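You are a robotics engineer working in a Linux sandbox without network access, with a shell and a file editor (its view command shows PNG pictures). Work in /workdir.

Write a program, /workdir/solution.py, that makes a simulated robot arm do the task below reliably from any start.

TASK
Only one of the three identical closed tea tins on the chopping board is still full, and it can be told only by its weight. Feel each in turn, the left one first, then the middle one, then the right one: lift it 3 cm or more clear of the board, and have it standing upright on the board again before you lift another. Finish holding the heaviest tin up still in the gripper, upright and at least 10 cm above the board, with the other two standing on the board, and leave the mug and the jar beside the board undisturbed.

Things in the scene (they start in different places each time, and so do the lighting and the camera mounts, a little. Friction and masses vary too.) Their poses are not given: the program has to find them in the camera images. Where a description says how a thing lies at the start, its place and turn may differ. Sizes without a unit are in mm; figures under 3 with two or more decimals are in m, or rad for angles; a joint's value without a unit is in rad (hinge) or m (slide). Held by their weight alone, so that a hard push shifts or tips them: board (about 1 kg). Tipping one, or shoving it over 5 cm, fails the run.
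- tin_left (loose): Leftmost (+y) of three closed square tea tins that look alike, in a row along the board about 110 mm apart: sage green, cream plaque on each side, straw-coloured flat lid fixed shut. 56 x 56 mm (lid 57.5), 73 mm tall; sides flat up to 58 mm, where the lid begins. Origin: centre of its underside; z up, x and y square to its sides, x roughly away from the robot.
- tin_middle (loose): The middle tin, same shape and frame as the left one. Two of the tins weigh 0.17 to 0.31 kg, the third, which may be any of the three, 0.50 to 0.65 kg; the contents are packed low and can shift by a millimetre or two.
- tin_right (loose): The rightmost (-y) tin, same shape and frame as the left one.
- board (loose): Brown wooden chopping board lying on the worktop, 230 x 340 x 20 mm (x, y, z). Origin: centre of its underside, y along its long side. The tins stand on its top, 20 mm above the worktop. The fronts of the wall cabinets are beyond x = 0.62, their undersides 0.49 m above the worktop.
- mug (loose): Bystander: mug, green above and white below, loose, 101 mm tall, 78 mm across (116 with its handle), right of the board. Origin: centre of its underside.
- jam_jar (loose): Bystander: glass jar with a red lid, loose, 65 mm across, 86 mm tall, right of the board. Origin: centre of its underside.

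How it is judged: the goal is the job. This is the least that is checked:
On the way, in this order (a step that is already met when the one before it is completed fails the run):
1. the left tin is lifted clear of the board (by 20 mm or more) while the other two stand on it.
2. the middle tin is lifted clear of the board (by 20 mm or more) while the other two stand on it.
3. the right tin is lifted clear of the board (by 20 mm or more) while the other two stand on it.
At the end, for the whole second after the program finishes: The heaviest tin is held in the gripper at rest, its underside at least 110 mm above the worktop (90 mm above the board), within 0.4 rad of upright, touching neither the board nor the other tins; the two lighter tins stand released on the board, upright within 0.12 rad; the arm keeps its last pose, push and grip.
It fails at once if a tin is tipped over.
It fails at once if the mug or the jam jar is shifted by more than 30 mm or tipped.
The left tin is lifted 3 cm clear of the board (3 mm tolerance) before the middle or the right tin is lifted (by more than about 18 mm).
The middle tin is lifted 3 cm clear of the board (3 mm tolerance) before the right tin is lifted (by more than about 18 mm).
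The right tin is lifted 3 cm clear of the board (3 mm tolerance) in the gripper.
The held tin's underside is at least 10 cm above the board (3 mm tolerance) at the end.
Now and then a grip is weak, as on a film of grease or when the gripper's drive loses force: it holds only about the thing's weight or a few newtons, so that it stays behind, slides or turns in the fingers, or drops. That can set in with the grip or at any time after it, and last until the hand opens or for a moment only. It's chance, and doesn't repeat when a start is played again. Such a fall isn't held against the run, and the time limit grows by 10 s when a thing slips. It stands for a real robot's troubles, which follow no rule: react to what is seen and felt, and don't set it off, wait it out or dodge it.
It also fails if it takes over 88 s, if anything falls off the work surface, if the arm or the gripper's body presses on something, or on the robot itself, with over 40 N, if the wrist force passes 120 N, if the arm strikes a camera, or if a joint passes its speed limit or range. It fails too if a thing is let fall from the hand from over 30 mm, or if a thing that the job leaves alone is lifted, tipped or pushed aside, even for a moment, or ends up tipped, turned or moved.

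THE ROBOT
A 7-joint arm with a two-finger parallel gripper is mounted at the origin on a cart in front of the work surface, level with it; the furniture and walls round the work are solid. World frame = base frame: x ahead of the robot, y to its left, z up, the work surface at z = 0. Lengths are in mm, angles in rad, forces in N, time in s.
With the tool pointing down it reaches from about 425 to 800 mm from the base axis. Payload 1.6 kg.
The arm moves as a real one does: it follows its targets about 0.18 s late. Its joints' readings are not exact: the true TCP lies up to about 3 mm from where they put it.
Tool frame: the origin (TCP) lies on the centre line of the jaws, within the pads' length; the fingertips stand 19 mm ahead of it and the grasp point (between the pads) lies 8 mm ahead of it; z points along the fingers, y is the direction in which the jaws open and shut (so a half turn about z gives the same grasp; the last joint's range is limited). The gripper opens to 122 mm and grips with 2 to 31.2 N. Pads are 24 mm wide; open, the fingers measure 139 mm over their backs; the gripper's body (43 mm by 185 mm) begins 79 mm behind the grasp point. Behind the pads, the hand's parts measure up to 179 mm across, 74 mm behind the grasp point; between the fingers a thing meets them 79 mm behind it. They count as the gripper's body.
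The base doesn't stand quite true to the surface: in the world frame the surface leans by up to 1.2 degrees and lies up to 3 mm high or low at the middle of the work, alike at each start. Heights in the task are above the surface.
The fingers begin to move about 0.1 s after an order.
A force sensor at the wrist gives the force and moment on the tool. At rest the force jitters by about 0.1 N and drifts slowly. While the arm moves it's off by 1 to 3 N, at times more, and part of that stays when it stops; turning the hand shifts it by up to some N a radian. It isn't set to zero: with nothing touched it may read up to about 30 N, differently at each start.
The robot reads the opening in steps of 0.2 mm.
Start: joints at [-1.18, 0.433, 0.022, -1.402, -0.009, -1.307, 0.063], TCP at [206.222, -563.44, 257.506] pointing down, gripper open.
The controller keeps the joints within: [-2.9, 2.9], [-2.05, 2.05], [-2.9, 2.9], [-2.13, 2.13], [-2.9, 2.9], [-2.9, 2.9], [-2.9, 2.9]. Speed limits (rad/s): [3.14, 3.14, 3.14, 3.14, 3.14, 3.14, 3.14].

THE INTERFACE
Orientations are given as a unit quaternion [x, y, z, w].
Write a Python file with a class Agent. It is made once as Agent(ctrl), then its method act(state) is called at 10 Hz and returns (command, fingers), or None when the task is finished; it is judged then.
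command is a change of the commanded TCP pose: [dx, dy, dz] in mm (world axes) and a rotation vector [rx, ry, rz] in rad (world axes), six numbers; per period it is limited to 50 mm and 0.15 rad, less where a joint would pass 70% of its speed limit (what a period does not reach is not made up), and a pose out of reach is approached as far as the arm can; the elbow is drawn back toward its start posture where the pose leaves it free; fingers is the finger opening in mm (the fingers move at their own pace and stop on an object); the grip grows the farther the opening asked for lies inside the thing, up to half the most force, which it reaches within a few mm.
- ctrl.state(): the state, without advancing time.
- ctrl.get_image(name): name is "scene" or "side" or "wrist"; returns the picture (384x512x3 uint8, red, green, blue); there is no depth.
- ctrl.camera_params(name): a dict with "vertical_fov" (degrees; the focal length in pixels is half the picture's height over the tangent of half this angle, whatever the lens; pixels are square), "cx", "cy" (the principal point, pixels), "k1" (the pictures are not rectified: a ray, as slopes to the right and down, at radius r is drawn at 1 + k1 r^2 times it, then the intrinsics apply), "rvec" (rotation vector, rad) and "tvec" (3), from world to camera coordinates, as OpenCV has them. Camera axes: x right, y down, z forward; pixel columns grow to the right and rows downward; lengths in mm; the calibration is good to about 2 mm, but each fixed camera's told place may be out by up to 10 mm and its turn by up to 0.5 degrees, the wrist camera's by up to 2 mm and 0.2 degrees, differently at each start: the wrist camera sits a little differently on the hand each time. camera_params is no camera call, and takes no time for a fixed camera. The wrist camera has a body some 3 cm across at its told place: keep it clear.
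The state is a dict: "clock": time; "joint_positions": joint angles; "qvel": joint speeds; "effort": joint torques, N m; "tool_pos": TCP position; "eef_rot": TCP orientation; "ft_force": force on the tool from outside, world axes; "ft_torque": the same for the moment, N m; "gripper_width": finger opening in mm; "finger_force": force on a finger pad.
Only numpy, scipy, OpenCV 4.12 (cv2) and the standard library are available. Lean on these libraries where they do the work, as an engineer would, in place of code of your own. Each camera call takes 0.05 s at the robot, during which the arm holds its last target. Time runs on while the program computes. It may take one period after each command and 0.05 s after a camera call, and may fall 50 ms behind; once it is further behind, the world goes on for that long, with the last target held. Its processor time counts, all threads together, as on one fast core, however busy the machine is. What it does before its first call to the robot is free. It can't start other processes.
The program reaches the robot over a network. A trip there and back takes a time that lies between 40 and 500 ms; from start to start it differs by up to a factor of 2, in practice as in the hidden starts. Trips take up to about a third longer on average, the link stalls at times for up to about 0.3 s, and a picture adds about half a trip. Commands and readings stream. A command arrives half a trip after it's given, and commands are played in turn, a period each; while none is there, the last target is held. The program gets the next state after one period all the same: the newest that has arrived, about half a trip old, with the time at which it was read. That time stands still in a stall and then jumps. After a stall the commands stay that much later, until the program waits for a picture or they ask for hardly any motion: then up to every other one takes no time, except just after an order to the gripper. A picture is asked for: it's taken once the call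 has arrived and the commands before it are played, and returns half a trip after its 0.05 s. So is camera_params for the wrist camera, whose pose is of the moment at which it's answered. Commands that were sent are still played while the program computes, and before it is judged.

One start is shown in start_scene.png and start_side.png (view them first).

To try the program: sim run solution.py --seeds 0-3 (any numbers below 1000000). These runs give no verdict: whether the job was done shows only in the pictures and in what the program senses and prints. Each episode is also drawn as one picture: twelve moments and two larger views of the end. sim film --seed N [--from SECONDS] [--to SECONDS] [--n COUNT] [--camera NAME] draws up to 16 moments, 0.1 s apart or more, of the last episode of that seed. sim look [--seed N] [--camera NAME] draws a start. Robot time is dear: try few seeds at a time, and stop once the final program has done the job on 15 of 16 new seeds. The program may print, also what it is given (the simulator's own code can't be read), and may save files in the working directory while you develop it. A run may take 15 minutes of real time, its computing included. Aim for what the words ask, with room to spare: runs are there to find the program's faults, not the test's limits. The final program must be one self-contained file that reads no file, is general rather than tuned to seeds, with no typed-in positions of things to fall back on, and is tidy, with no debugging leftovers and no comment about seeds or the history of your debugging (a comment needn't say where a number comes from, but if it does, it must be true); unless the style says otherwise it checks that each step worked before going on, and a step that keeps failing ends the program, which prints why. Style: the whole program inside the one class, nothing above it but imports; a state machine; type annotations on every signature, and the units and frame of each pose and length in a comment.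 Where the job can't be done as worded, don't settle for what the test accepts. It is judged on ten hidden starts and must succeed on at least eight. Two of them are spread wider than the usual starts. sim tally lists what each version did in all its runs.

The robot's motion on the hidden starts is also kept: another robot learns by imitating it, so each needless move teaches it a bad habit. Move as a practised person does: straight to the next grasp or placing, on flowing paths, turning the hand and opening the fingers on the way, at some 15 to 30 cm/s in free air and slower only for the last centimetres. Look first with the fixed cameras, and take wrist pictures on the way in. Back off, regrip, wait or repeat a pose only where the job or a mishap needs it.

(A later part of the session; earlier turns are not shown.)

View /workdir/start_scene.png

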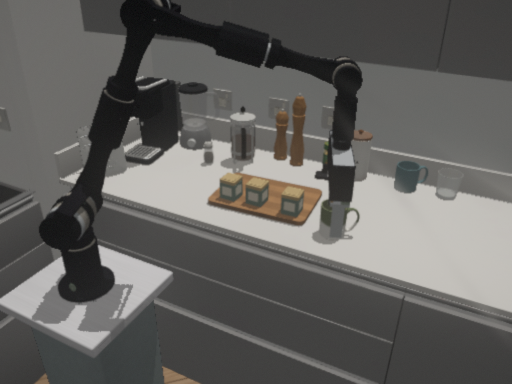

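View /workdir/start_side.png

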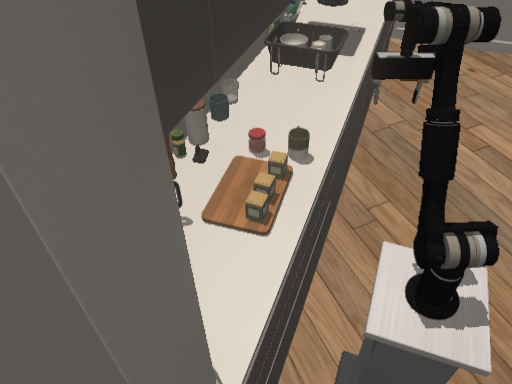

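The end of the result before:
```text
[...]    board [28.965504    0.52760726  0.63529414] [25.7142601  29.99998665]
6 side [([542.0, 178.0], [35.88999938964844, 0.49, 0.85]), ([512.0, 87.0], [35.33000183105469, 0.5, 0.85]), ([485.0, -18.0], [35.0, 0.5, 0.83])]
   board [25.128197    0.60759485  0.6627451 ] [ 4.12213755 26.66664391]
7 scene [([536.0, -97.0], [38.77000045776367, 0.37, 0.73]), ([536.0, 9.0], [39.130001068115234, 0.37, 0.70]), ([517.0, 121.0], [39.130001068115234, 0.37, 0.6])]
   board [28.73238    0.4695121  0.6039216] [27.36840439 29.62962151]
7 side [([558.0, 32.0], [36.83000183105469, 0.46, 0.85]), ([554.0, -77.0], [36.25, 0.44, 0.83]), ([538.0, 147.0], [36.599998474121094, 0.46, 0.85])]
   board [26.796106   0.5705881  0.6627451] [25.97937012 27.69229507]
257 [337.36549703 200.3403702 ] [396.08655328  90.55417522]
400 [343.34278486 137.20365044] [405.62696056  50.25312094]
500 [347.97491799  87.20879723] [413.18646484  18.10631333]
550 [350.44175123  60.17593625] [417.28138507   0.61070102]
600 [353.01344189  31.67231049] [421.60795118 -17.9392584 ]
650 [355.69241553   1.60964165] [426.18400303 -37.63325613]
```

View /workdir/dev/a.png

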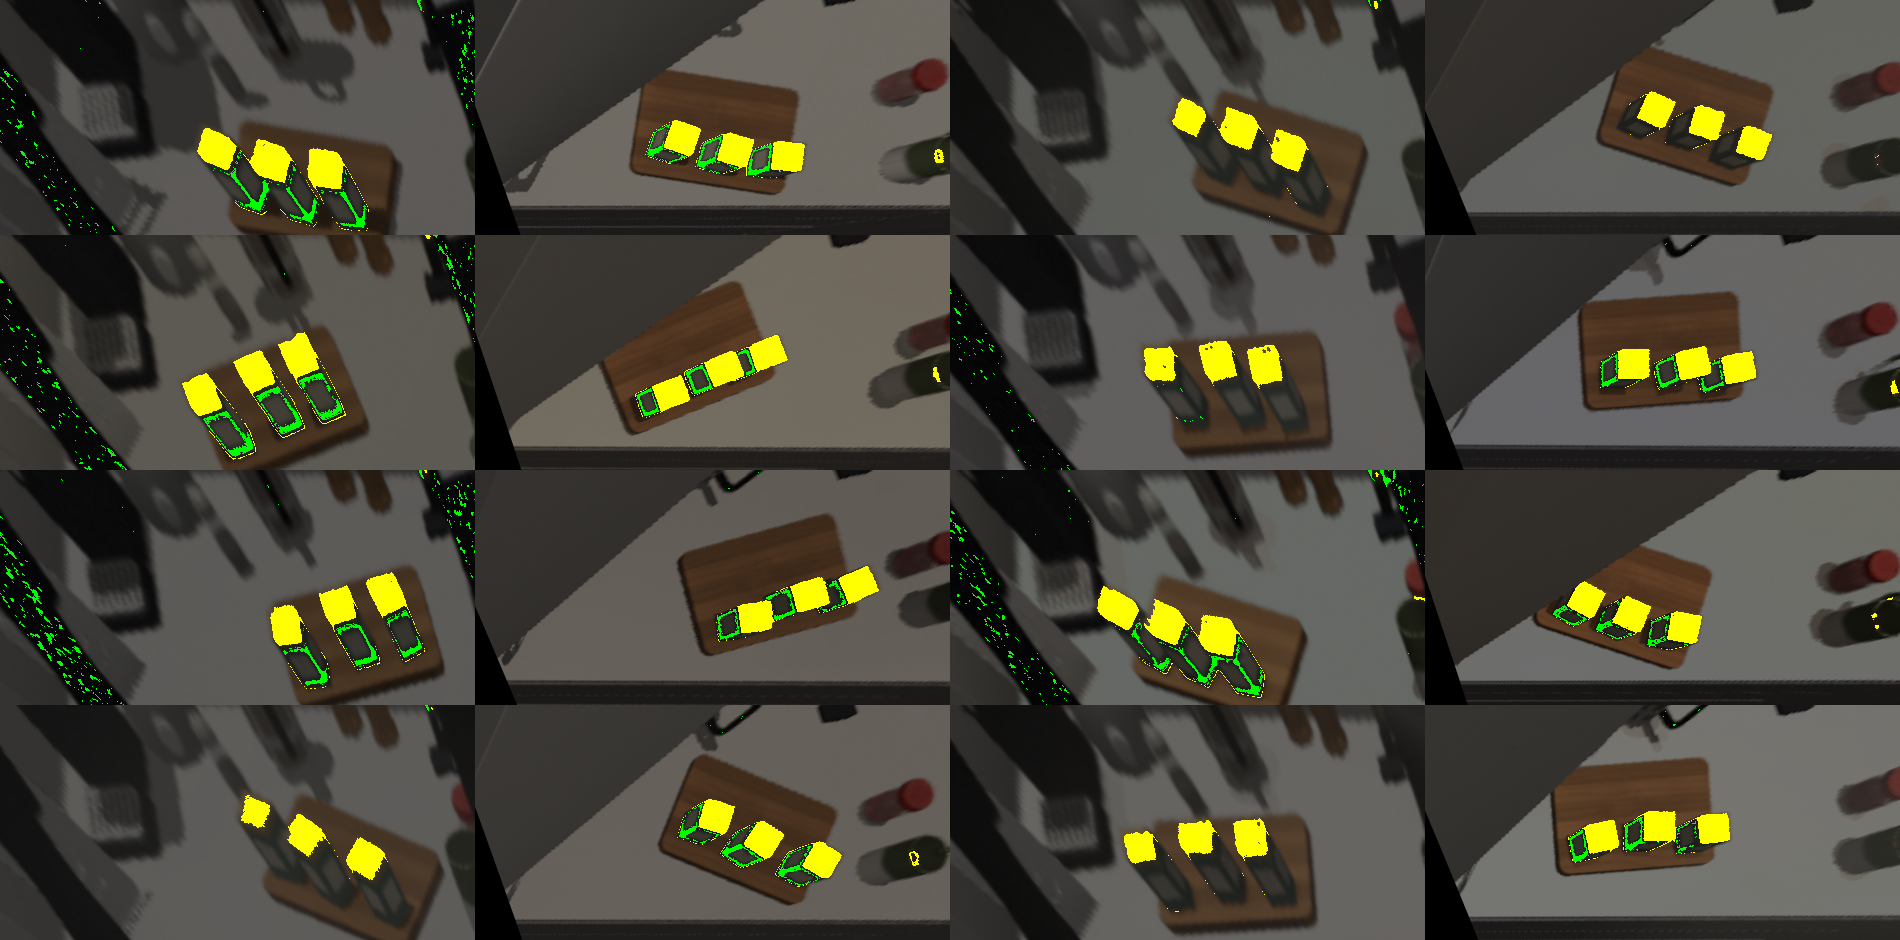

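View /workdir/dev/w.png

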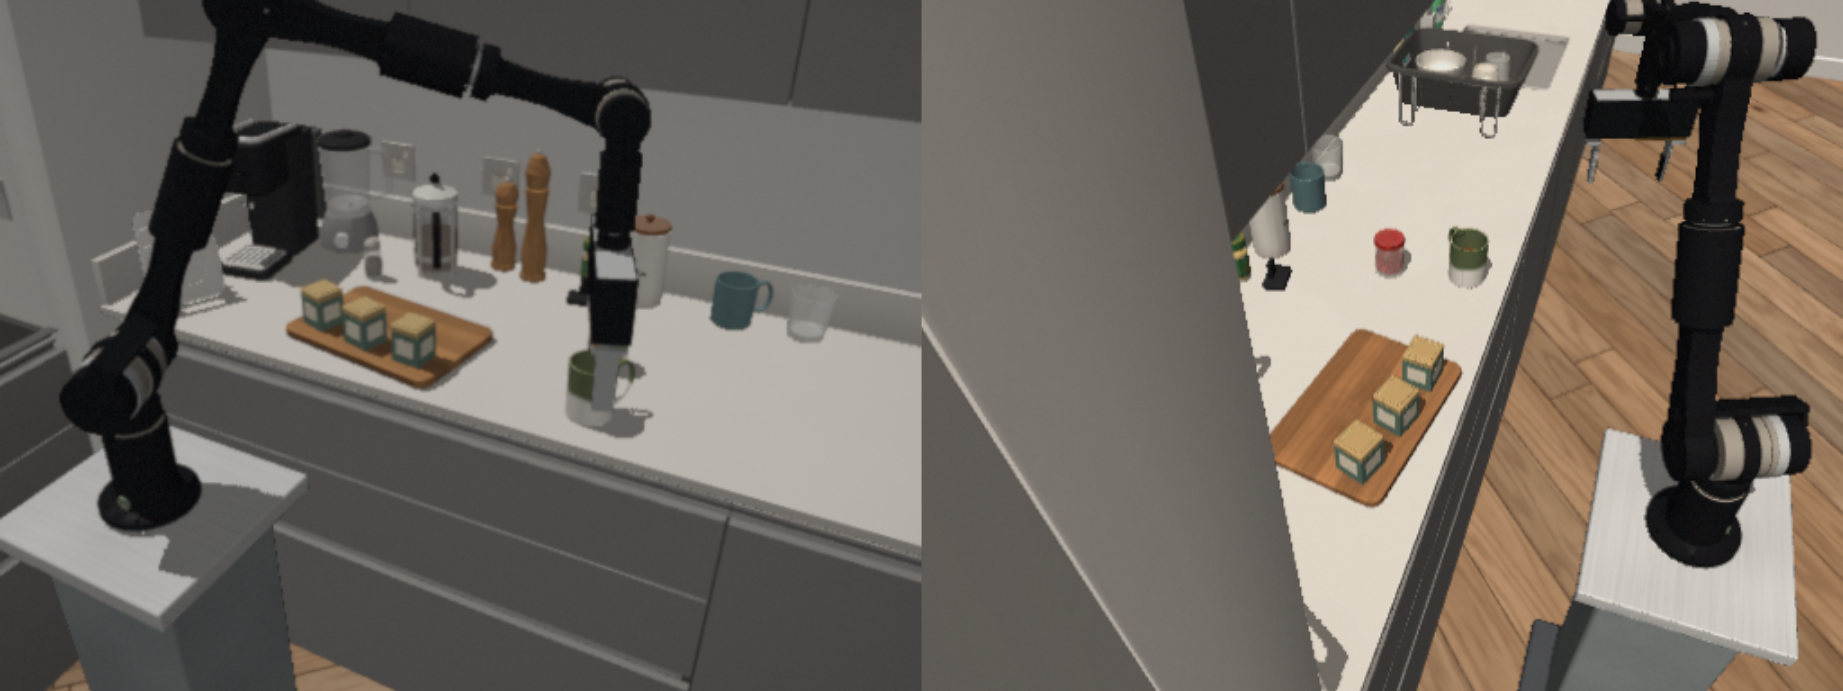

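```bash
cd /workdir; cat > exp1.py <<'E'
import numpy as np, cv2, pickle, os
from scipy.spatial.transform import Rotation as R
def proj(p,P):
    f=192/np.tan(np.radians(p['vertical_fov'])/2)
    Q=P@R.from_rotvec(p['rvec']).as_matrix().T+p['tvec']
    u=Q[...,:2]/Q[...,2:]; u=u*(1+p['k1']*(u**2).sum(-1,keepdims=True))
    return u*f+[p['cx'],p['cy']]
def lids(im,p,res):
    X,Y=np.meshgrid(np.arange(700,380,-res),np.arange(400,-400,-res),indexing='ij')
    im=cv2.remap(im,proj(p,np.stack([X,Y,X*0+93],-1)).astype('f4'),None,1)
    h=cv2.cvtColor(im.astype('f4')/255,cv2.COLOR_RGB2HSV)
    m=((h[...,0]>32)&(h[...,0]<55)&(h[...,1]>.3)&(h[...,2]>.25)).astype('u1')
    m=cv2.morphologyEx(m,cv2.MORPH_CLOSE,np.ones((3,3)))
    m=cv2.morphologyEx(m,cv2.MORPH_OPEN,np.ones((int(20/res),)*2))
    o=[]
    for c in cv2.findContours(m,0,1)[0]:
        (u,v),(a,b),an=cv2.minAreaRect(c)
        if a*b*res*res>1500:o.append([700-v*res,400-u*res,np.radians((-an+45)%90-45),a*res,b*res])
    return np.array(sorted(o,key=lambda t:-t[1]))
class Agent:
    def __init__(s,c): s.c=c; s.g=s.run(); s.log=[]; s.pics=[]; s.tag=''; s.f=122
    def act(s,st):
        s.st=st
        r=next(s.g,None)
        s.log.append((s.tag,st,s.p.copy(),s.r.as_quat(),s.f))
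        if r is None:
            k=len([f for f in os.listdir('/workdir/dev') if f.startswith('e1_')])
            pickle.dump((s.log,s.pics),open(f'/workdir/dev/e1_{k}.pkl','wb'))
        return r
    def pic(s,n):
        t=s.c.state()['clock'];im=s.c.get_image(n); a=s.c.state(); p=s.c.camera_params(n); s.pics.append((s.tag,n,im,p,a,s.c.state(),t)); return im,p
    def hold(s,n):
        for i in range(n): yield np.zeros(6),s.f
    def mv(s,p,yaw,T):
        p0=s.p.copy();r0=s.r;r1=R.from_euler('z',yaw-np.pi/2)*R.from_euler('x',np.pi);dr=(r1*r0.inv()).as_rotvec();n=int(T*10);a0=0
        for i in range(1,n+1):
            t=i/n;a=t**3*(10-15*t+6*t*t);d=a-a0;a0=a
            s.p=s.p+d*(p-p0);s.r=R.from_rotvec(dr*d)*s.r
            yield np.r_[d*(p-p0),dr*d],s.f
    def run(s):
        s.p=s.st['tool_pos'].copy();s.r=R.from_quat(s.st['eef_rot'])
        T=lids(*s.pic('scene'),2.);s.pic('side');s.pic('wrist');print(T)
        d=T[0,:2]-T[2,:2];yaw=np.arctan2(d[1],d[0])-np.pi/2;c=T[:,:2].mean(0)-43*d/np.linalg.norm(d)+[10,10]
        s.tag='toview';yield from s.mv(np.array([min(c[0],520),c[1],290]),yaw,4)
        s.pic('wrist');yield from s.hold(6)
        T=lids(*s.pic('wrist'),1.);print(T)
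        s.f=100
        for i,t in enumerate(T):
            s.tag=f'over{i}';yield from s.mv(np.array([min(t[0],540),t[1],130]),t[2],1.5);yield from s.mv(np.array([t[0],t[1],130]),t[2],.6)
            s.tag=f'down{i}';yield from s.mv(np.array([t[0],t[1],62]),t[2],1);yield from s.hold(12);s.pic('wrist')
            s.tag=f'close{i}';s.f=40;yield from s.hold(15);s.pic('wrist')
            s.tag=f'lift{i}';yield from s.mv(np.array([t[0],t[1],107]),t[2],.8);yield from s.hold(18);s.pic('wrist')
            s.tag=f'lower{i}';yield from s.mv(np.array([t[0],t[1],62]),t[2],1);yield from s.hold(10)
            s.tag=f'open{i}';s.f=100;yield from s.hold(12)
            s.tag=f'up{i}';yield from s.mv(np.array([t[0],t[1],130]),t[2],.8);yield from s.hold(10)
E
sim run exp1.py --seeds 0-1
cat > dev/pl.py <<'E'
import pickle,sys,numpy as np,cv2
from scipy.spatial.transform import Rotation as R
np.set_printoptions(precision=2,suppress=True,linewidth=200)
log,pics=pickle.load(open(sys.argv[1],'rb'))
for tag,n,im,p,a,b,t in pics:
    if n=='wrist':
        Rc=R.from_rotvec(p['rvec']).as_matrix();C=-Rc.T@p['tvec'];Rt=R.from_quat(b['eef_rot']).as_matrix()
        print(tag,t,a['clock'],b['clock'],a['tool_pos']-b['tool_pos'],Rt.T@(C-b['tool_pos']),np.degrees(R.from_matrix(Rt.T@Rc.T).as_rotvec()))
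for tag,st,p,q,f in log[int(sys.argv[2]):int(sys.argv[3])]:
    print(f"{tag:7s}{st['clock']:6.2f} z{p[2]:6.1f}",st['tool_pos']-p,np.degrees((R.from_quat(st['eef_rot'])*R.from_quat(q).inv()).as_rotvec()).round(1),st['ft_force'],f,round(st['gripper_width'],1),round(st['finger_force'],1))
ims=[x[2] for x in pics if x[1]=='wrist'][1:10]
cv2.imwrite('dev/a.png',np.vstack([np.hstack(ims[i:i+3]) for i in (0,3,6)])[...,::-1])
E
python3 dev/pl.py dev/e1_0.pkl 0 190
```

View /workdir/dev/a.png

```text
seed 0: ran (55.38 s)
  peaks (forces smoothed over 0.04 s; joint_speed as a share of its limit): {'wrist_N': 6.12, 'joint_speed': 0.27}
  printed:
    [[ 5.84000000e+02 -1.30000000e+01  0.00000000e+00  7.20000000e+01
       6.20000000e+01]
     [ 5.34715393e+02 -1.12223083e+02 -6.61043188e-01  8.01631012e+01
       6.38498154e+01]
     [ 4.88799957e+02 -2.34400085e+02 -4.63647591e-01  7.51318817e+01
       6.97653198e+01]]
    [[ 5.86266312e+02 -4.41604614e+00 -2.82554933e-01  6.27322922e+01
       5.80544777e+01]
     [ 5.39933212e+02 -1.01992767e+02 -5.71337536e-01  6.03845978e+01
       5.75606384e+01]
     [ 4.99343231e+02 -2.22240601e+02 -4.86899217e-01  5.90578270e+01
       5.79141045e+01]]
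seed 1: ran (53.21 s)
  peaks (forces smoothed over 0.04 s; joint_speed as a share of its limit): {'wrist_N': 6.24, 'joint_speed': 0.19}
  printed:
    [[ 4.79489685e+02  9.37268066e+01  3.67173881e-01  8.15600357e+01
       6.44726410e+01]
     [ 5.26199966e+02 -1.24000244e+01  4.63647557e-01  8.04984360e+01
       6.35043259e+01]
     [ 5.58399994e+02 -9.98000488e+01  4.63647557e-01  8.49705811e+01
       6.26098976e+01]]
    [[ 4.88413834e+02  1.02038605e+02  3.63979020e-01  5.74932518e+01
       6.19876900e+01]
     [ 5.38025848e+02 -3.06033325e+00  4.04891832e-01  5.77748375e+01
       5.92192116e+01]
     [ 5.69379272e+02 -9.09482422e+01  3.80506331e-01  5.71941719e+01
       5.77512550e+01]]
seed 0 drawn, picture: /workdir/pics/film_10_0.png
seed 1 drawn, picture: /workdir/pics/film_10_1.png
2 run
 0.55 0.9 1.075 [-0.01 -0.   -0.01] [  69.74   -2.45 -132.63] [-11.92 -11.89  89.45]
toview 5.0667 5.4167 5.6083 [-0.09 -0.24 -0.05] [  69.74   -2.44 -132.63] [-11.92 -11.89  89.45]
toview 6.2083 6.5167 6.7083 [ 0.    0.02 -0.01] [  69.74   -2.45 -132.63] [-11.92 -11.89  89.45]
down0 11.0 11.35 11.5333 [-0.12 -0.02 -0.09] [  69.74   -2.45 -132.63] [-11.92 -11.89  89.45]
close0 13.0417 13.3833 13.575 [0.   0.05 0.  ] [  69.74   -2.45 -132.63] [-11.92 -11.89  89.45]
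lift0 16.1833 16.5417 16.7167 [-0.    0.   -0.02] [  69.74   -2.45 -132.63] [-11.92 -11.89  89.45]
down1 26.0333 26.3833 26.5583 [0.   0.01 0.01] [  69.74   -2.45 -132.63] [-11.92 -11.89  89.45]
close1 28.0667 28.35 28.5667 [ 0.  0. -0.] [  69.74   -2.45 -132.63] [-11.92 -11.89  89.45]
lift1 31.1583 31.5 31.675 [-0.02  0.06 -0.02] [  69.74   -2.45 -132.63] [-11.92 -11.89  89.45]
down2 40.975 41.3917 41.5583 [0.   0.   0.01] [  69.74   -2.45 -132.63] [-11.92 -11.89  89.45]
close2 43.0583 43.3917 43.575 [ 0. -0.  0.] [  69.74   -2.45 -132.63] [-11.92 -11.89  89.45]
lift2 46.1667 46.5167 46.6833 [-0.02 -0.01 -0.01] [  69.74   -2.45 -132.63] [-11.92 -11.89  89.45]
toview   0.00 z 257.0 [-0.05 -0.08 -0.  ] [ 0. -0. -0.] [ 0.58 -4.14 -1.82] 122 122.0 0.0
toview   1.17 z 257.0 [-0.77 -0.77  0.11] [-0.  0. -0.] [ 0.06 -4.01 -1.78] 122 122.0 0.0
toview   1.27 z 257.1 [-1.82 -2.23  0.04] [-0.  0. -0.] [-0.02 -4.14 -1.55] 122 122.0 0.0
toview   1.37 z 257.3 [-3.09 -4.69 -0.13] [-0.  0. -0.] [ 0.07 -4.19 -1.35] 122 122.0 0.0
toview   1.47 z 257.5 [-5.55 -8.67 -0.37] [-0.   0.  -0.1] [ 0.09 -4.06 -1.68] 122 122.0 0.0
toview   1.57 z 257.9 [ -9.05 -14.18  -0.3 ] [-0.1  0.1 -0.1] [ 0.19 -3.91 -2.09] 122 122.0 0.0
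toview   1.65 z 258.3 [-13.89 -21.62   0.01] [-0.1  0.1 -0.1] [-0.12 -3.79 -1.82] 122 122.0 0.0
toview   1.77 z 258.9 [-20.34 -30.65   1.09] [-0.4  0.2 -0.4] [-0.35 -4.75 -1.78] 122 122.0 0.0
toview   1.87 z 259.6 [-26.93 -38.44   0.12] [-0.2  0.3 -0.5] [-0.39 -4.15 -0.68] 122 122.0 0.0
toview   1.98 z 260.4 [-32.32 -45.98  -1.19] [-0.1  0.3 -0.6] [-0.13 -4.11 -1.65] 122 122.0 0.0
toview   2.08 z 261.3 [-37.09 -53.99  -2.11] [-0.1  0.4 -0.6] [ 0.46 -4.33 -2.  ] 122 122.0 0.0
toview   2.17 z 262.4 [-41.81 -62.13  -2.82] [-0.1  0.4 -0.6] [ 0.95 -3.4  -2.09] 122 122.0 0.0
toview   2.27 z 263.5 [-46.45 -70.19  -3.4 ] [-0.1  0.4 -0.6] [ 0.88 -4.12 -1.12] 122 122.0 0.0
toview   2.38 z 264.8 [-51.08 -78.18  -3.8 ] [-0.   0.4 -0.5] [-0.02 -3.79 -1.03] 122 122.0 0.0
toview   2.47 z 266.1 [-56.83 -88.42  -4.52] [-0.1  0.4 -0.6] [ 0.17 -5.13 -1.99] 122 122.0 0.0
toview   2.57 z 267.5 [-62.7  -96.53  -4.97] [-0.1  0.4 -0.8] [ 0.01 -4.13 -2.7 ] 122 122.0 0.0
toview   2.67 z 268.9 [ -67.06 -103.4    -5.27] [-0.1  0.4 -0.9] [-0.09 -4.21 -0.48] 122 122.0 0.0
toview   2.77 z 270.4 [ -69.06 -107.35   -5.38] [-0.1  0.4 -0.9] [-0.55 -4.35 -0.63] 122 122.0 0.0
toview   2.87 z 272.0 [ -72.53 -113.54   -5.63] [-0.1  0.4 -0.9] [ 0.18 -3.43 -2.04] 122 122.0 0.0
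toview   2.97 z 273.5 [ -74.42 -117.07   -5.71] [-0.1  0.3 -0.9] [-1.08 -4.31 -1.71] 122 122.0 0.0
toview   3.07 z 275.0 [ -75.62 -119.44   -5.73] [-0.2  0.3 -0.9] [-0.79 -4.57 -2.26] 122 122.0 0.0
toview   3.17 z 276.6 [ -74.82 -118.52   -5.57] [-0.2  0.3 -0.9] [ 0.25 -4.92 -1.97] 122 122.0 0.0
toview   3.27 z 278.1 [ -74.48 -118.35   -5.49] [-0.2  0.3 -0.8] [ 0.89 -3.74 -2.76] 122 122.0 0.0
toview   3.37 z 279.5 [ -74.89 -119.54   -5.47] [-0.2  0.2 -0.8] [-1.03 -4.64 -2.74] 122 122.0 0.0
toview   3.46 z 280.9 [ -74.53 -119.37   -5.4 ] [-0.2  0.2 -0.8] [-0.16 -4.36 -1.19] 122 122.0 0.0
toview   3.57 z 282.2 [ -71.36 -113.95   -5.02] [-0.2  0.1 -0.8] [-1.11 -4.54 -3.48] 122 122.0 0.0
toview   3.67 z 283.5 [ -68.74 -109.49   -4.72] [-0.2  0.1 -0.8] [-0.7  -3.98 -2.83] 122 122.0 0.0
toview   3.77 z 284.6 [ -65.62 -104.01   -4.47] [-0.2  0.1 -0.8] [ 0.68 -3.72 -2.1 ] 122 122.0 0.0
toview   3.88 z 285.7 [-62.42 -95.09  -5.44] [-0.1  0.3 -0.7] [-0.28 -3.91 -3.21] 122 122.0 0.0
toview   3.98 z 286.6 [-60.32 -87.38  -5.01] [-0.1  0.5 -0.7] [-1.26 -3.68 -3.85] 122 122.0 0.0
toview   4.07 z 287.4 [-56.87 -81.38  -2.84] [-0.2  0.2 -0.7] [ 0.32 -3.07 -1.31] 122 122.0 0.0
toview   4.16 z 288.1 [-53.02 -74.63  -2.03] [-0.2  0.2 -0.6] [ 0.6  -4.05 -1.29] 122 122.0 0.0
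toview   4.28 z 288.7 [-46.31 -62.99  -1.07] [-0.2  0.2 -0.6] [ 1.11 -3.97 -1.88] 122 122.0 0.0
toview   4.34 z 289.1 [-44.26 -59.41  -0.79] [-0.2  0.2 -0.6] [ 0.43 -4.45 -1.22] 122 122.0 0.0
toview   4.47 z 289.5 [-36.18 -45.51   0.15] [-0.2  0.2 -0.5] [ 0.2  -4.06 -1.49] 122 122.0 0.0
toview   4.57 z 289.7 [-31.41 -37.94   0.68] [-0.2  0.2 -0.5] [ 0.79 -4.24 -1.37] 122 122.0 0.0
toview   4.67 z 289.9 [-25.25 -29.62   0.61] [-0.2  0.2 -0.4] [ 0.7  -4.64 -2.39] 122 122.0 0.0
toview   4.77 z 290.0 [-19.82 -21.95   0.3 ] [-0.1  0.3 -0.4] [ 0.41 -4.44 -1.74] 122 122.0 0.0
toview   4.87 z 290.0 [-15.08 -14.13   0.06] [-0.   0.4 -0.2] [ 0.44 -3.85 -1.83] 122 122.0 0.0
toview   4.97 z 290.0 [-11.39  -8.3    0.03] [-0.   0.4 -0.2] [-0.01 -4.46 -1.46] 122 122.0 0.0
toview   5.07 z 290.0 [-9.38 -5.71  0.1 ] [-0.1  0.5 -0.2] [-0.22 -4.38 -1.76] 122 122.0 0.0
toview   5.71 z 290.0 [-6.59 -1.7   0.52] [-0.1  0.5 -0.4] [-0.09 -4.28 -1.83] 122 122.0 0.0
toview   5.81 z 290.0 [-6.59 -1.66  0.52] [-0.1  0.5 -0.3] [-0.18 -4.34 -1.7 ] 122 122.0 0.0
toview   5.88 z 290.0 [-6.58 -1.64  0.52] [-0.1  0.5 -0.3] [-0.17 -4.44 -1.72] 122 122.0 0.0
toview   6.00 z 290.0 [-6.58 -1.63  0.52] [-0.1  0.5 -0.3] [-0.38 -4.49 -1.62] 122 122.0 0.0
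toview   6.11 z 290.0 [-6.58 -1.59  0.51] [-0.1  0.5 -0.3] [-0.17 -4.24 -1.61] 122 122.0 0.0
over0    6.21 z 289.6 [-6.49 -1.93  0.94] [-0.1  0.5 -0.3] [-0.1  -4.28 -1.58] 100 122.0 0.0
over0    6.80 z 286.9 [-5.97 -4.2   3.59] [-0.1  0.5 -0.3] [-0.19 -4.19 -1.91] 100 122.0 0.0
over0    6.91 z 280.7 [-4.75 -9.56  9.78] [-0.1  0.5 -0.2] [-0.16 -4.28 -1.63] 100 122.0 0.0
over0    7.00 z 270.5 [ -2.74 -18.39  20.  ] [-0.1  0.5 -0.1] [-0.09 -4.2  -1.69] 100 122.0 0.0
over0    7.09 z 256.4 [ -0.12 -30.42  33.92] [-0.1  0.5 -0. ] [-0.06 -4.35 -1.77] 100 111.3 0.0
over0    7.19 z 239.2 [  4.19 -44.22  50.84] [-0.1  0.3  0.2] [-0.35 -4.18 -1.96] 100 101.4 0.0
over0    7.31 z 220.0 [  8.31 -57.47  66.48] [-0.1  0.1  0.1] [-0.41 -4.89 -1.09] 100 100.1 0.0
over0    7.41 z 200.0 [  9.92 -69.77  77.4 ] [-0.1  0.2 -0. ] [-0.33 -5.15 -1.18] 100 100.1 0.0
over0    7.51 z 180.8 [ 10.38 -79.09  84.23] [-0.2  0.3 -0.3] [-0.28 -5.83 -0.98] 100 100.1 0.0
over0    7.61 z 163.6 [ 11.16 -79.95  86.22] [-0.1  0.3 -0.2] [-0.36 -4.74 -2.41] 100 100.1 0.0
over0    7.67 z 149.5 [ 12.05 -80.14  88.68] [-0.   0.4 -0. ] [ 0.4  -6.25 -1.68] 100 100.1 0.0
over0    7.78 z 139.3 [ 10.48 -69.8   80.08] [0.1 0.4 0.2] [-0.16 -4.97 -0.78] 100 100.1 0.0
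over0    7.90 z 133.1 [  6.7  -51.91  62.2 ] [0.1 0.4 0.4] [-0.48 -4.2  -1.44] 100 100.1 0.0
over0    8.01 z 130.4 [  3.18 -37.54  45.26] [0.  0.4 0.2] [-0.91 -3.73 -1.1 ] 100 100.1 0.0
over0    8.11 z 130.0 [ -0.15 -23.13  29.99] [0.1 0.5 0.2] [-0.07 -3.31 -1.71] 100 100.1 0.0
over0    8.19 z 130.0 [ -2.44 -13.95  19.44] [0.1 0.5 0.2] [-0.06 -2.92 -2.8 ] 100 100.1 0.0
over0    8.30 z 130.0 [-4.66 -6.37  9.53] [0.  0.5 0. ] [-0.56 -3.25 -1.42] 100 100.1 0.0
over0    8.38 z 130.0 [-5.65 -3.36  4.92] [ 0.   0.5 -0.1] [-0.17 -4.03 -1.39] 100 100.1 0.0
over0    8.51 z 130.0 [-6.04 -2.17  1.88] [-0.1  0.4 -0.2] [ 0.11 -4.35 -1.76] 100 100.1 0.0
over0    8.59 z 130.0 [-6.14 -2.07  1.22] [-0.1  0.4 -0.3] [-0.02 -4.08 -1.86] 100 100.1 0.0
over0    8.71 z 130.0 [-6.5  -2.07  0.73] [-0.1  0.5 -0.4] [-0.03 -4.41 -1.84] 100 100.1 0.0
down0    8.81 z 129.4 [-6.89 -2.13  0.98] [-0.1  0.5 -0.4] [ 0.17 -4.09 -1.7 ] 100 100.1 0.0
down0    8.90 z 126.1 [-7.29 -2.14  4.04] [-0.1  0.5 -0.4] [-0.13 -4.28 -1.69] 100 100.1 0.0
down0    9.01 z 118.9 [-7.79 -2.15 10.86] [-0.1  0.6 -0.3] [-0.12 -4.23 -2.02] 100 100.1 0.0
down0    9.11 z 108.4 [-8.23 -2.17 21.06] [-0.1  0.6 -0.3] [ 0.11 -4.58 -1.78] 100 100.1 0.0
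down0    9.18 z  96.0 [-8.44 -2.17 33.2 ] [-0.1  0.7 -0.3] [ 0.27 -4.41 -1.68] 100 100.1 0.0
down0    9.30 z  83.6 [-7.84 -1.95 44.17] [-0.1  0.6 -0.3] [ 0.17 -3.81 -1.57] 100 100.1 0.0
down0    9.39 z  73.1 [-5.91 -1.39 51.9 ] [-0.   0.4 -0.3] [-0.42 -4.31 -2.14] 100 100.1 0.0
down0    9.50 z  65.9 [-3.43 -0.64 52.34] [ 0.1  0.1 -0.3] [ 0.18 -4.1  -1.72] 100 100.1 0.0
down0    9.61 z  62.6 [-4.57 -0.94 43.57] [ 0.   0.3 -0.3] [-0.46 -3.97 -1.53] 100 100.1 0.0
down0    9.68 z  62.0 [-5.16 -1.11 34.93] [-0.   0.4 -0.3] [ 0.57 -4.69 -1.52] 100 100.1 0.0
down0    9.81 z  62.0 [-5.96 -1.31 20.21] [-0.   0.5 -0.3] [ 0.74 -4.78 -0.94] 100 100.1 0.0
down0    9.91 z  62.0 [-6.34 -1.42 10.91] [-0.   0.5 -0.3] [-0.08 -4.26 -2.12] 100 100.1 0.0
down0    9.98 z  62.0 [-6.5  -1.47  6.09] [-0.1  0.5 -0.3] [ 0.16 -3.9  -2.34] 100 100.1 0.0
down0   10.11 z  62.0 [-6.49 -1.5   2.07] [-0.   0.5 -0.3] [ 0.04 -4.21 -1.47] 100 100.1 0.0
down0   10.21 z  62.0 [-6.4  -1.49  1.13] [-0.   0.4 -0.3] [ 0.32 -4.28 -1.53] 100 100.1 0.0
down0   10.29 z  62.0 [-6.47 -1.52  0.84] [-0.   0.4 -0.3] [ 0.57 -4.43 -1.75] 100 100.1 0.0
down0   10.41 z  62.0 [-6.75 -1.59  0.58] [-0.1  0.5 -0.3] [ 0.23 -4.27 -1.66] 100 100.1 0.0
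down0   10.51 z  62.0 [-7.04 -1.67  0.39] [-0.1  0.5 -0.3] [ 0.52 -4.22 -1.62] 100 100.1 0.0
down0   10.60 z  62.0 [-7.3  -1.74  0.22] [-0.1  0.5 -0.3] [ 0.51 -4.19 -1.81] 100 100.1 0.0
down0   10.68 z  62.0 [-7.52 -1.81  0.08] [-0.1  0.6 -0.3] [ 0.07 -4.38 -1.74] 100 100.1 0.0
down0   10.81 z  62.0 [-7.84 -1.9  -0.12] [-0.1  0.6 -0.3] [ 0.06 -4.21 -1.82] 100 100.1 0.0
down0   10.88 z  62.0 [-8.02 -1.95 -0.22] [-0.1  0.6 -0.3] [ 0.48 -4.3  -1.71] 100 100.1 0.0
close0  11.00 z  62.0 [-8.27 -2.02 -0.34] [-0.1  0.6 -0.3] [ 0.05 -4.42 -1.86] 40 100.1 0.0
close0  11.64 z  62.0 [-6.58 -1.56  0.48] [-0.   0.5 -0.3] [ 0.31 -4.4  -1.86] 40 100.1 0.0
close0  11.73 z  62.0 [-6.57 -1.56  0.5 ] [-0.   0.5 -0.3] [ 0.2  -4.4  -1.99] 40 100.1 0.0
close0  11.84 z  62.0 [-6.57 -1.57  0.52] [-0.   0.5 -0.3] [ 0.13 -4.62 -1.71] 40 98.5 0.0
close0  11.91 z  62.0 [-6.55 -1.57  0.58] [-0.   0.5 -0.3] [ 0.2  -4.33 -1.78] 40 89.4 0.0
close0  12.04 z  62.0 [-5.94 -1.28  0.68] [-0.   0.4 -0.3] [ 1.43 -4.11 -2.18] 40 64.4 0.1
close0  12.14 z  62.0 [-6.3  -1.34  0.69] [-0.   0.4 -0.3] [-0.17 -4.12 -0.45] 40 56.3 15.4
close0  12.23 z  62.0 [-6.31 -1.34  0.69] [-0.   0.4 -0.3] [ 0.06 -4.11 -1.13] 40 56.3 15.4
close0  12.34 z  62.0 [-6.31 -1.34  0.69] [-0.   0.4 -0.3] [ 0.19 -4.19 -1.1 ] 40 56.3 15.4
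close0  12.43 z  62.0 [-6.31 -1.34  0.69] [-0.   0.4 -0.3] [ 0.15 -4.08 -0.83] 40 56.3 15.4
close0  12.53 z  62.0 [-6.31 -1.34  0.69] [-0.   0.4 -0.3] [ 0.19 -4.1  -0.72] 40 56.3 15.4
close0  12.64 z  62.0 [-6.31 -1.34  0.68] [-0.   0.4 -0.3] [ 0.09 -3.99 -0.55] 40 56.3 15.4
close0  12.74 z  62.0 [-6.31 -1.34  0.68] [-0.   0.4 -0.3] [ 0.17 -4.01 -0.32] 40 56.3 15.4
close0  12.83 z  62.0 [-6.31 -1.34  0.68] [-0.   0.4 -0.3] [ 0.15 -3.9  -0.35] 40 56.3 15.4
close0  12.93 z  62.0 [-6.31 -1.34  0.68] [-0.   0.4 -0.3] [ 0.16 -3.72 -0.22] 40 56.3 15.4
lift0   13.04 z  62.7 [-6.32 -1.34 -0.04] [-0.   0.4 -0.3] [ 0.24 -3.72 -0.04] 40 56.3 15.4
lift0   13.68 z  66.7 [-6.33 -1.47 -3.99] [-0.   0.4 -0.2] [ 0.5  -3.56  0.68] 40 56.3 15.4
lift0   13.76 z  74.4 [ -6.33  -1.47 -11.71] [-0.   0.4 -0.2] [ 0.29 -3.57  0.97] 40 56.3 15.4
lift0   13.88 z  84.5 [ -6.34  -1.5  -21.83] [-0.   0.4 -0.1] [ 0.67 -3.7   0.68] 40 56.3 15.4
lift0   13.97 z  94.6 [ -6.67  -1.76 -31.9 ] [-0.1  0.5 -0.2] [ 0.97 -3.71 -0.3 ] 40 56.3 15.4
lift0   14.08 z 102.3 [ -8.39  -2.55 -39.42] [-0.2  0.9 -0.3] [ 0.86 -4.12 -2.38] 40 56.3 15.4
lift0   14.16 z 106.3 [-10.55  -2.94 -42.2 ] [-0.3  1.3 -0.3] [-0.01 -3.87 -4.07] 40 56.3 15.4
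lift0   14.27 z 107.0 [ -9.92  -2.75 -33.78] [-0.3  1.2 -0.3] [-0.35 -4.76 -3.52] 40 56.3 15.4
lift0   14.38 z 107.0 [ -7.44  -1.94 -21.84] [-0.1  0.8 -0.3] [-0.21 -4.29 -3.09] 40 56.3 15.4
lift0   14.48 z 107.0 [ -6.96  -1.73 -11.18] [-0.1  0.6 -0.3] [-0.5  -3.56 -4.22] 40 56.3 15.4
lift0   14.56 z 107.0 [-6.64 -1.63 -5.68] [-0.1  0.5 -0.3] [-0.02 -3.54 -3.86] 40 56.3 15.4
lift0   14.68 z 107.0 [-6.61 -1.61 -1.22] [-0.1  0.5 -0.3] [ 0.43 -4.11 -3.78] 40 56.3 15.4
lift0   14.78 z 107.0 [-6.77 -1.64 -0.12] [-0.1  0.5 -0.3] [ 0.31 -4.21 -4.02] 40 56.3 15.4
lift0   14.88 z 107.0 [-6.82 -1.61  0.16] [-0.1  0.5 -0.4] [ 0.21 -4.11 -3.79] 40 56.3 15.4
lift0   14.97 z 107.0 [-6.77 -1.6   0.28] [-0.1  0.5 -0.4] [-0.01 -4.17 -3.85] 40 56.3 15.4
lift0   15.08 z 107.0 [-6.69 -1.59  0.41] [-0.1  0.5 -0.3] [ 0.07 -4.42 -3.81] 40 56.3 15.4
lift0   15.18 z 107.0 [-6.63 -1.58  0.49] [-0.1  0.5 -0.3] [ 0.01 -4.39 -3.96] 40 56.3 15.4
lift0   15.28 z 107.0 [-6.6  -1.57  0.57] [-0.   0.5 -0.3] [-0.04 -4.37 -4.1 ] 40 56.3 15.4
lift0   15.38 z 107.0 [-6.57 -1.56  0.63] [-0.   0.5 -0.3] [ 0.2  -4.44 -3.86] 40 56.3 15.4
lift0   15.48 z 107.0 [-6.55 -1.55  0.69] [-0.   0.4 -0.3] [ 0.09 -4.41 -3.92] 40 56.3 15.4
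lift0   15.53 z 107.0 [-6.54 -1.55  0.72] [-0.   0.4 -0.3] [ 0.06 -4.29 -4.04] 40 56.3 15.4
lift0   15.65 z 107.0 [-6.53 -1.54  0.79] [-0.   0.4 -0.3] [ 0.04 -4.37 -4.08] 40 56.3 15.4
lift0   15.78 z 107.0 [-6.51 -1.54  0.85] [-0.   0.4 -0.3] [ 0.09 -4.26 -4.16] 40 56.3 15.4
lift0   15.88 z 107.0 [-6.5  -1.53  0.89] [-0.   0.4 -0.3] [-0.03 -4.36 -4.07] 40 56.3 15.4
lift0   15.98 z 107.0 [-6.49 -1.53  0.94] [-0.   0.4 -0.3] [-0.12 -4.28 -3.98] 40 56.3 15.4
lift0   16.08 z 107.0 [-6.48 -1.53  0.99] [-0.   0.4 -0.3] [-0.09 -4.43 -4.03] 40 56.3 15.4
lower0  16.18 z 106.6 [-6.48 -1.53  1.42] [-0.   0.4 -0.3] [-0.14 -4.22 -3.94] 40 56.3 15.4
lower0  16.83 z 104.4 [-6.45 -1.52  3.79] [-0.   0.4 -0.3] [-0.2  -4.38 -4.1 ] 40 56.3 15.4
lower0  16.93 z  99.7 [-6.45 -1.52  8.52] [-0.   0.4 -0.3] [-0.12 -4.31 -4.  ] 40 56.3 15.4
lower0  17.02 z  92.7 [-6.44 -1.52 15.47] [-0.   0.4 -0.3] [-0.17 -4.29 -3.96] 40 56.3 15.4
lower0  17.13 z  84.5 [-6.45 -1.55 23.7 ] [-0.   0.4 -0.3] [-0.34 -4.32 -3.8 ] 40 56.3 15.4
lower0  17.23 z  76.3 [-5.82 -1.37 31.55] [ 0.   0.3 -0.3] [-0.19 -4.   -4.18] 40 56.3 15.4
lower0  17.32 z  69.3 [-4.4  -0.94 36.3 ] [ 0.   0.2 -0.3] [ 0.17 -4.55 -4.24] 40 56.3 15.4
lower0  17.43 z  64.6 [-3.42 -0.61 35.  ] [ 0.1  0.1 -0.3] [ 0.01 -4.31 -3.71] 40 56.3 15.4
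lower0  17.52 z  62.4 [-4.67 -0.95 30.37] [ 0.   0.3 -0.3] [ 0.54 -4.03 -4.  ] 40 56.3 15.4
lower0  17.62 z  62.0 [-5.48 -1.12 21.61] [-0.   0.4 -0.3] [-0.33 -3.99 -3.73] 40 56.3 15.4
lower0  17.73 z  62.0 [-6.07 -1.28 13.73] [-0.1  0.4 -0.3] [ 0.54 -2.95 -3.92] 40 56.3 15.4
lower0  17.83 z  62.0 [-6.4  -1.35  7.07] [-0.1  0.5 -0.3] [ 0.17 -3.8  -3.94] 40 56.3 15.4
lower0  17.92 z  62.0 [-6.54 -1.35  3.72] [-0.1  0.5 -0.3] [ 0.43 -4.02 -4.06] 40 56.3 15.4
lower0  18.02 z  62.0 [-6.53 -1.33  1.57] [-0.1  0.5 -0.3] [ 0.09 -4.11 -4.01] 40 56.3 15.4
lower0  18.12 z  62.0 [-6.47 -1.24  0.93] [-0.   0.5 -0.3] [ 0.16 -4.34 -3.74] 40 56.3 15.4
lower0  18.23 z  62.0 [-6.46 -1.21  0.75] [-0.   0.4 -0.3] [-0.   -4.5  -3.36] 40 56.3 15.4
lower0  18.31 z  62.0 [-6.41 -1.17  0.74] [-0.   0.4 -0.3] [ 0.21 -4.59 -3.31] 40 56.3 15.4
lower0  18.43 z  62.0 [-6.37 -1.28  0.73] [-0.   0.4 -0.3] [-0.01 -4.29 -3.09] 40 56.3 15.4
lower0  18.52 z  62.0 [-6.33 -1.56  0.73] [-0.   0.4 -0.3] [-0.06 -4.08 -2.67] 40 56.3 15.4
lower0  18.62 z  62.0 [-6.3  -1.72  0.72] [-0.   0.4 -0.3] [-0.04 -4.23 -2.78] 40 56.3 15.4
open0   18.73 z  62.0 [-6.27 -1.89  0.72] [-0.   0.4 -0.4] [ 0.13 -4.33 -2.42] 100 56.3 15.4
open0   18.82 z  62.0 [-6.27 -1.91  0.72] [-0.   0.4 -0.4] [ 0.28 -4.29 -2.21] 100 56.3 15.4
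open0   18.92 z  62.0 [-6.27 -1.91  0.71] [-0.1  0.4 -0.4] [ 0.18 -4.48 -2.12] 100 56.3 15.4
open0   19.03 z  62.0 [-6.28 -1.9   0.71] [-0.1  0.4 -0.3] [ 0.19 -4.72 -1.76] 100 56.3 15.4
open0   19.13 z  62.0 [-6.43 -1.76  0.63] [-0.1  0.4 -0.3] [ 0.13 -4.65 -1.84] 100 66.8 0.0
open0   19.23 z  62.0 [-6.57 -1.66  0.56] [-0.1  0.5 -0.3] [ 0.18 -4.57 -1.88] 100 85.4 0.0
open0   19.33 z  62.0 [-6.6  -1.6   0.54] [-0.1  0.5 -0.3] [ 0.01 -4.42 -1.69] 100 97.9 0.0
open0   19.43 z  62.0 [-6.59 -1.57  0.52] [-0.1  0.5 -0.3] [ 0.33 -4.32 -1.75] 100 99.6 0.0
open0   19.52 z  62.0 [-6.62 -1.57  0.49] [-0.1  0.5 -0.3] [ 0.18 -4.63 -1.92] 100 99.9 0.0
open0   19.63 z  62.0 [-6.64 -1.57  0.47] [-0.1  0.5 -0.3] [ 0.07 -4.44 -1.93] 100 100.1 0.0
open0   19.71 z  62.0 [-6.66 -1.58  0.46] [-0.1  0.5 -0.3] [ 0.04 -4.42 -1.78] 100 100.1 0.0
open0   19.83 z  62.0 [-6.68 -1.59  0.44] [-0.1  0.5 -0.3] [ 0.08 -4.41 -2.01] 100 100.1 0.0
up0     19.93 z  63.1 [-6.71 -1.6  -0.66] [-0.1  0.5 -0.3] [ 0.02 -4.47 -1.78] 100 100.1 0.0
up0     20.00 z  69.0 [-6.72 -1.6  -6.62] [-0.1  0.5 -0.3] [ 0.05 -4.28 -1.91] 100 100.1 0.0
up0     20.12 z  80.7 [ -6.74  -1.61 -18.3 ] [-0.1  0.5 -0.3] [-0.1  -4.25 -1.84] 100 100.1 0.0
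up0     20.22 z  96.0 [ -6.76  -1.61 -33.6 ] [-0.1  0.5 -0.3] [-0.01 -4.24 -1.83] 100 100.1 0.0
up0     20.32 z 111.3 [ -6.91  -1.67 -48.85] [-0.1  0.5 -0.3] [ 0.11 -4.37 -2.03] 100 100.1 0.0
up0     20.43 z 123.0 [ -9.38  -2.31 -60.4 ] [-0.2  1.  -0.3] [ 0.76 -3.81 -3.03] 100 100.1 0.0
up0     20.52 z 128.9 [-10.91  -2.56 -61.04] [-0.2  1.3 -0.3] [-0.03 -3.92 -2.21] 100 100.1 0.0
up0     20.62 z 130.0 [ -8.76  -1.95 -50.07] [-0.2  1.  -0.3] [-0.62 -5.04 -2.81] 100 100.1 0.0
up0     20.73 z 130.0 [ -7.73  -1.73 -32.37] [-0.1  0.8 -0.3] [ 0.24 -4.39 -1.65] 100 100.1 0.0
up0     20.83 z 130.0 [ -7.46  -1.68 -18.74] [-0.1  0.7 -0.3] [-0.05 -4.91 -1.19] 100 100.1 0.0
up0     20.93 z 130.0 [-7.11 -1.66 -8.51] [-0.1  0.6 -0.3] [ 0.23 -4.82 -1.62] 100 100.1 0.0
up0     21.03 z 130.0 [-6.91 -1.61 -2.99] [-0.1  0.5 -0.3] [ 0.05 -4.21 -1.74] 100 100.1 0.0
up0     21.13 z 130.0 [-7.   -1.65 -1.  ] [-0.1  0.5 -0.3] [-0.02 -4.14 -1.94] 100 100.1 0.0
up0     21.23 z 130.0 [-6.97 -1.67 -0.32] [-0.1  0.5 -0.3] [ 0.09 -4.24 -2.07] 100 100.1 0.0
up0     21.33 z 130.0 [-6.87 -1.68 -0.  ] [-0.1  0.5 -0.3] [ 0.19 -4.11 -1.83] 100 100.1 0.0
up0     21.43 z 130.0 [-6.77 -1.65  0.2 ] [-0.1  0.5 -0.3] [ 0.02 -4.18 -1.72] 100 100.1 0.0
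up0     21.52 z 130.0 [-6.7  -1.65  0.32] [-0.1  0.5 -0.3] [ 0.07 -4.16 -1.78] 100 100.1 0.0
up0     21.61 z 130.0 [-6.65 -1.64  0.4 ] [-0.1  0.5 -0.3] [ 0.   -4.28 -1.58] 100 100.1 0.0
over1   21.73 z 130.0 [-6.75 -1.36  0.47] [-0.1  0.5 -0.3] [-0.06 -4.41 -1.65] 100 100.1 0.0
over1   21.82 z 130.0 [-7.55  0.37  0.5 ] [-0.1  0.5 -0.4] [ 0.17 -4.11 -1.69] 100 100.1 0.0
over1   21.93 z 130.0 [-9.47  4.44  0.52] [-0.1  0.5 -0.5] [ 0.07 -4.32 -1.9 ] 100 100.1 0.0
over1   22.02 z 130.0 [-12.63  11.16   0.52] [-0.1  0.5 -0.6] [ 0.03 -4.14 -1.91] 100 100.1 0.0
over1   22.12 z 130.0 [-16.96  20.42   0.55] [-0.1  0.5 -0.8] [ 0.11 -4.1  -1.89] 100 100.1 0.0
over1   22.23 z 130.0 [-22.02  31.81   0.77] [-0.   0.4 -1. ] [ 0.32 -4.16 -1.81] 100 100.1 0.0
over1   22.33 z 130.0 [-26.75  42.53   1.37] [-0.   0.4 -1.1] [-0.   -4.   -1.43] 100 100.1 0.0
over1   22.43 z 130.0 [-30.42  51.03   2.52] [ 0.   0.2 -1.2] [ 0.28 -4.14 -1.76] 100 100.1 0.0
over1   22.52 z 130.0 [-32.79  56.69   3.87] [ 0.   0.1 -1.3] [-0.12 -4.37 -1.16] 100 100.1 0.0
over1   22.62 z 130.0 [-33.67  57.66   3.37] [-0.   0.1 -1.5] [-0.4  -4.4  -1.33] 100 100.1 0.0
```

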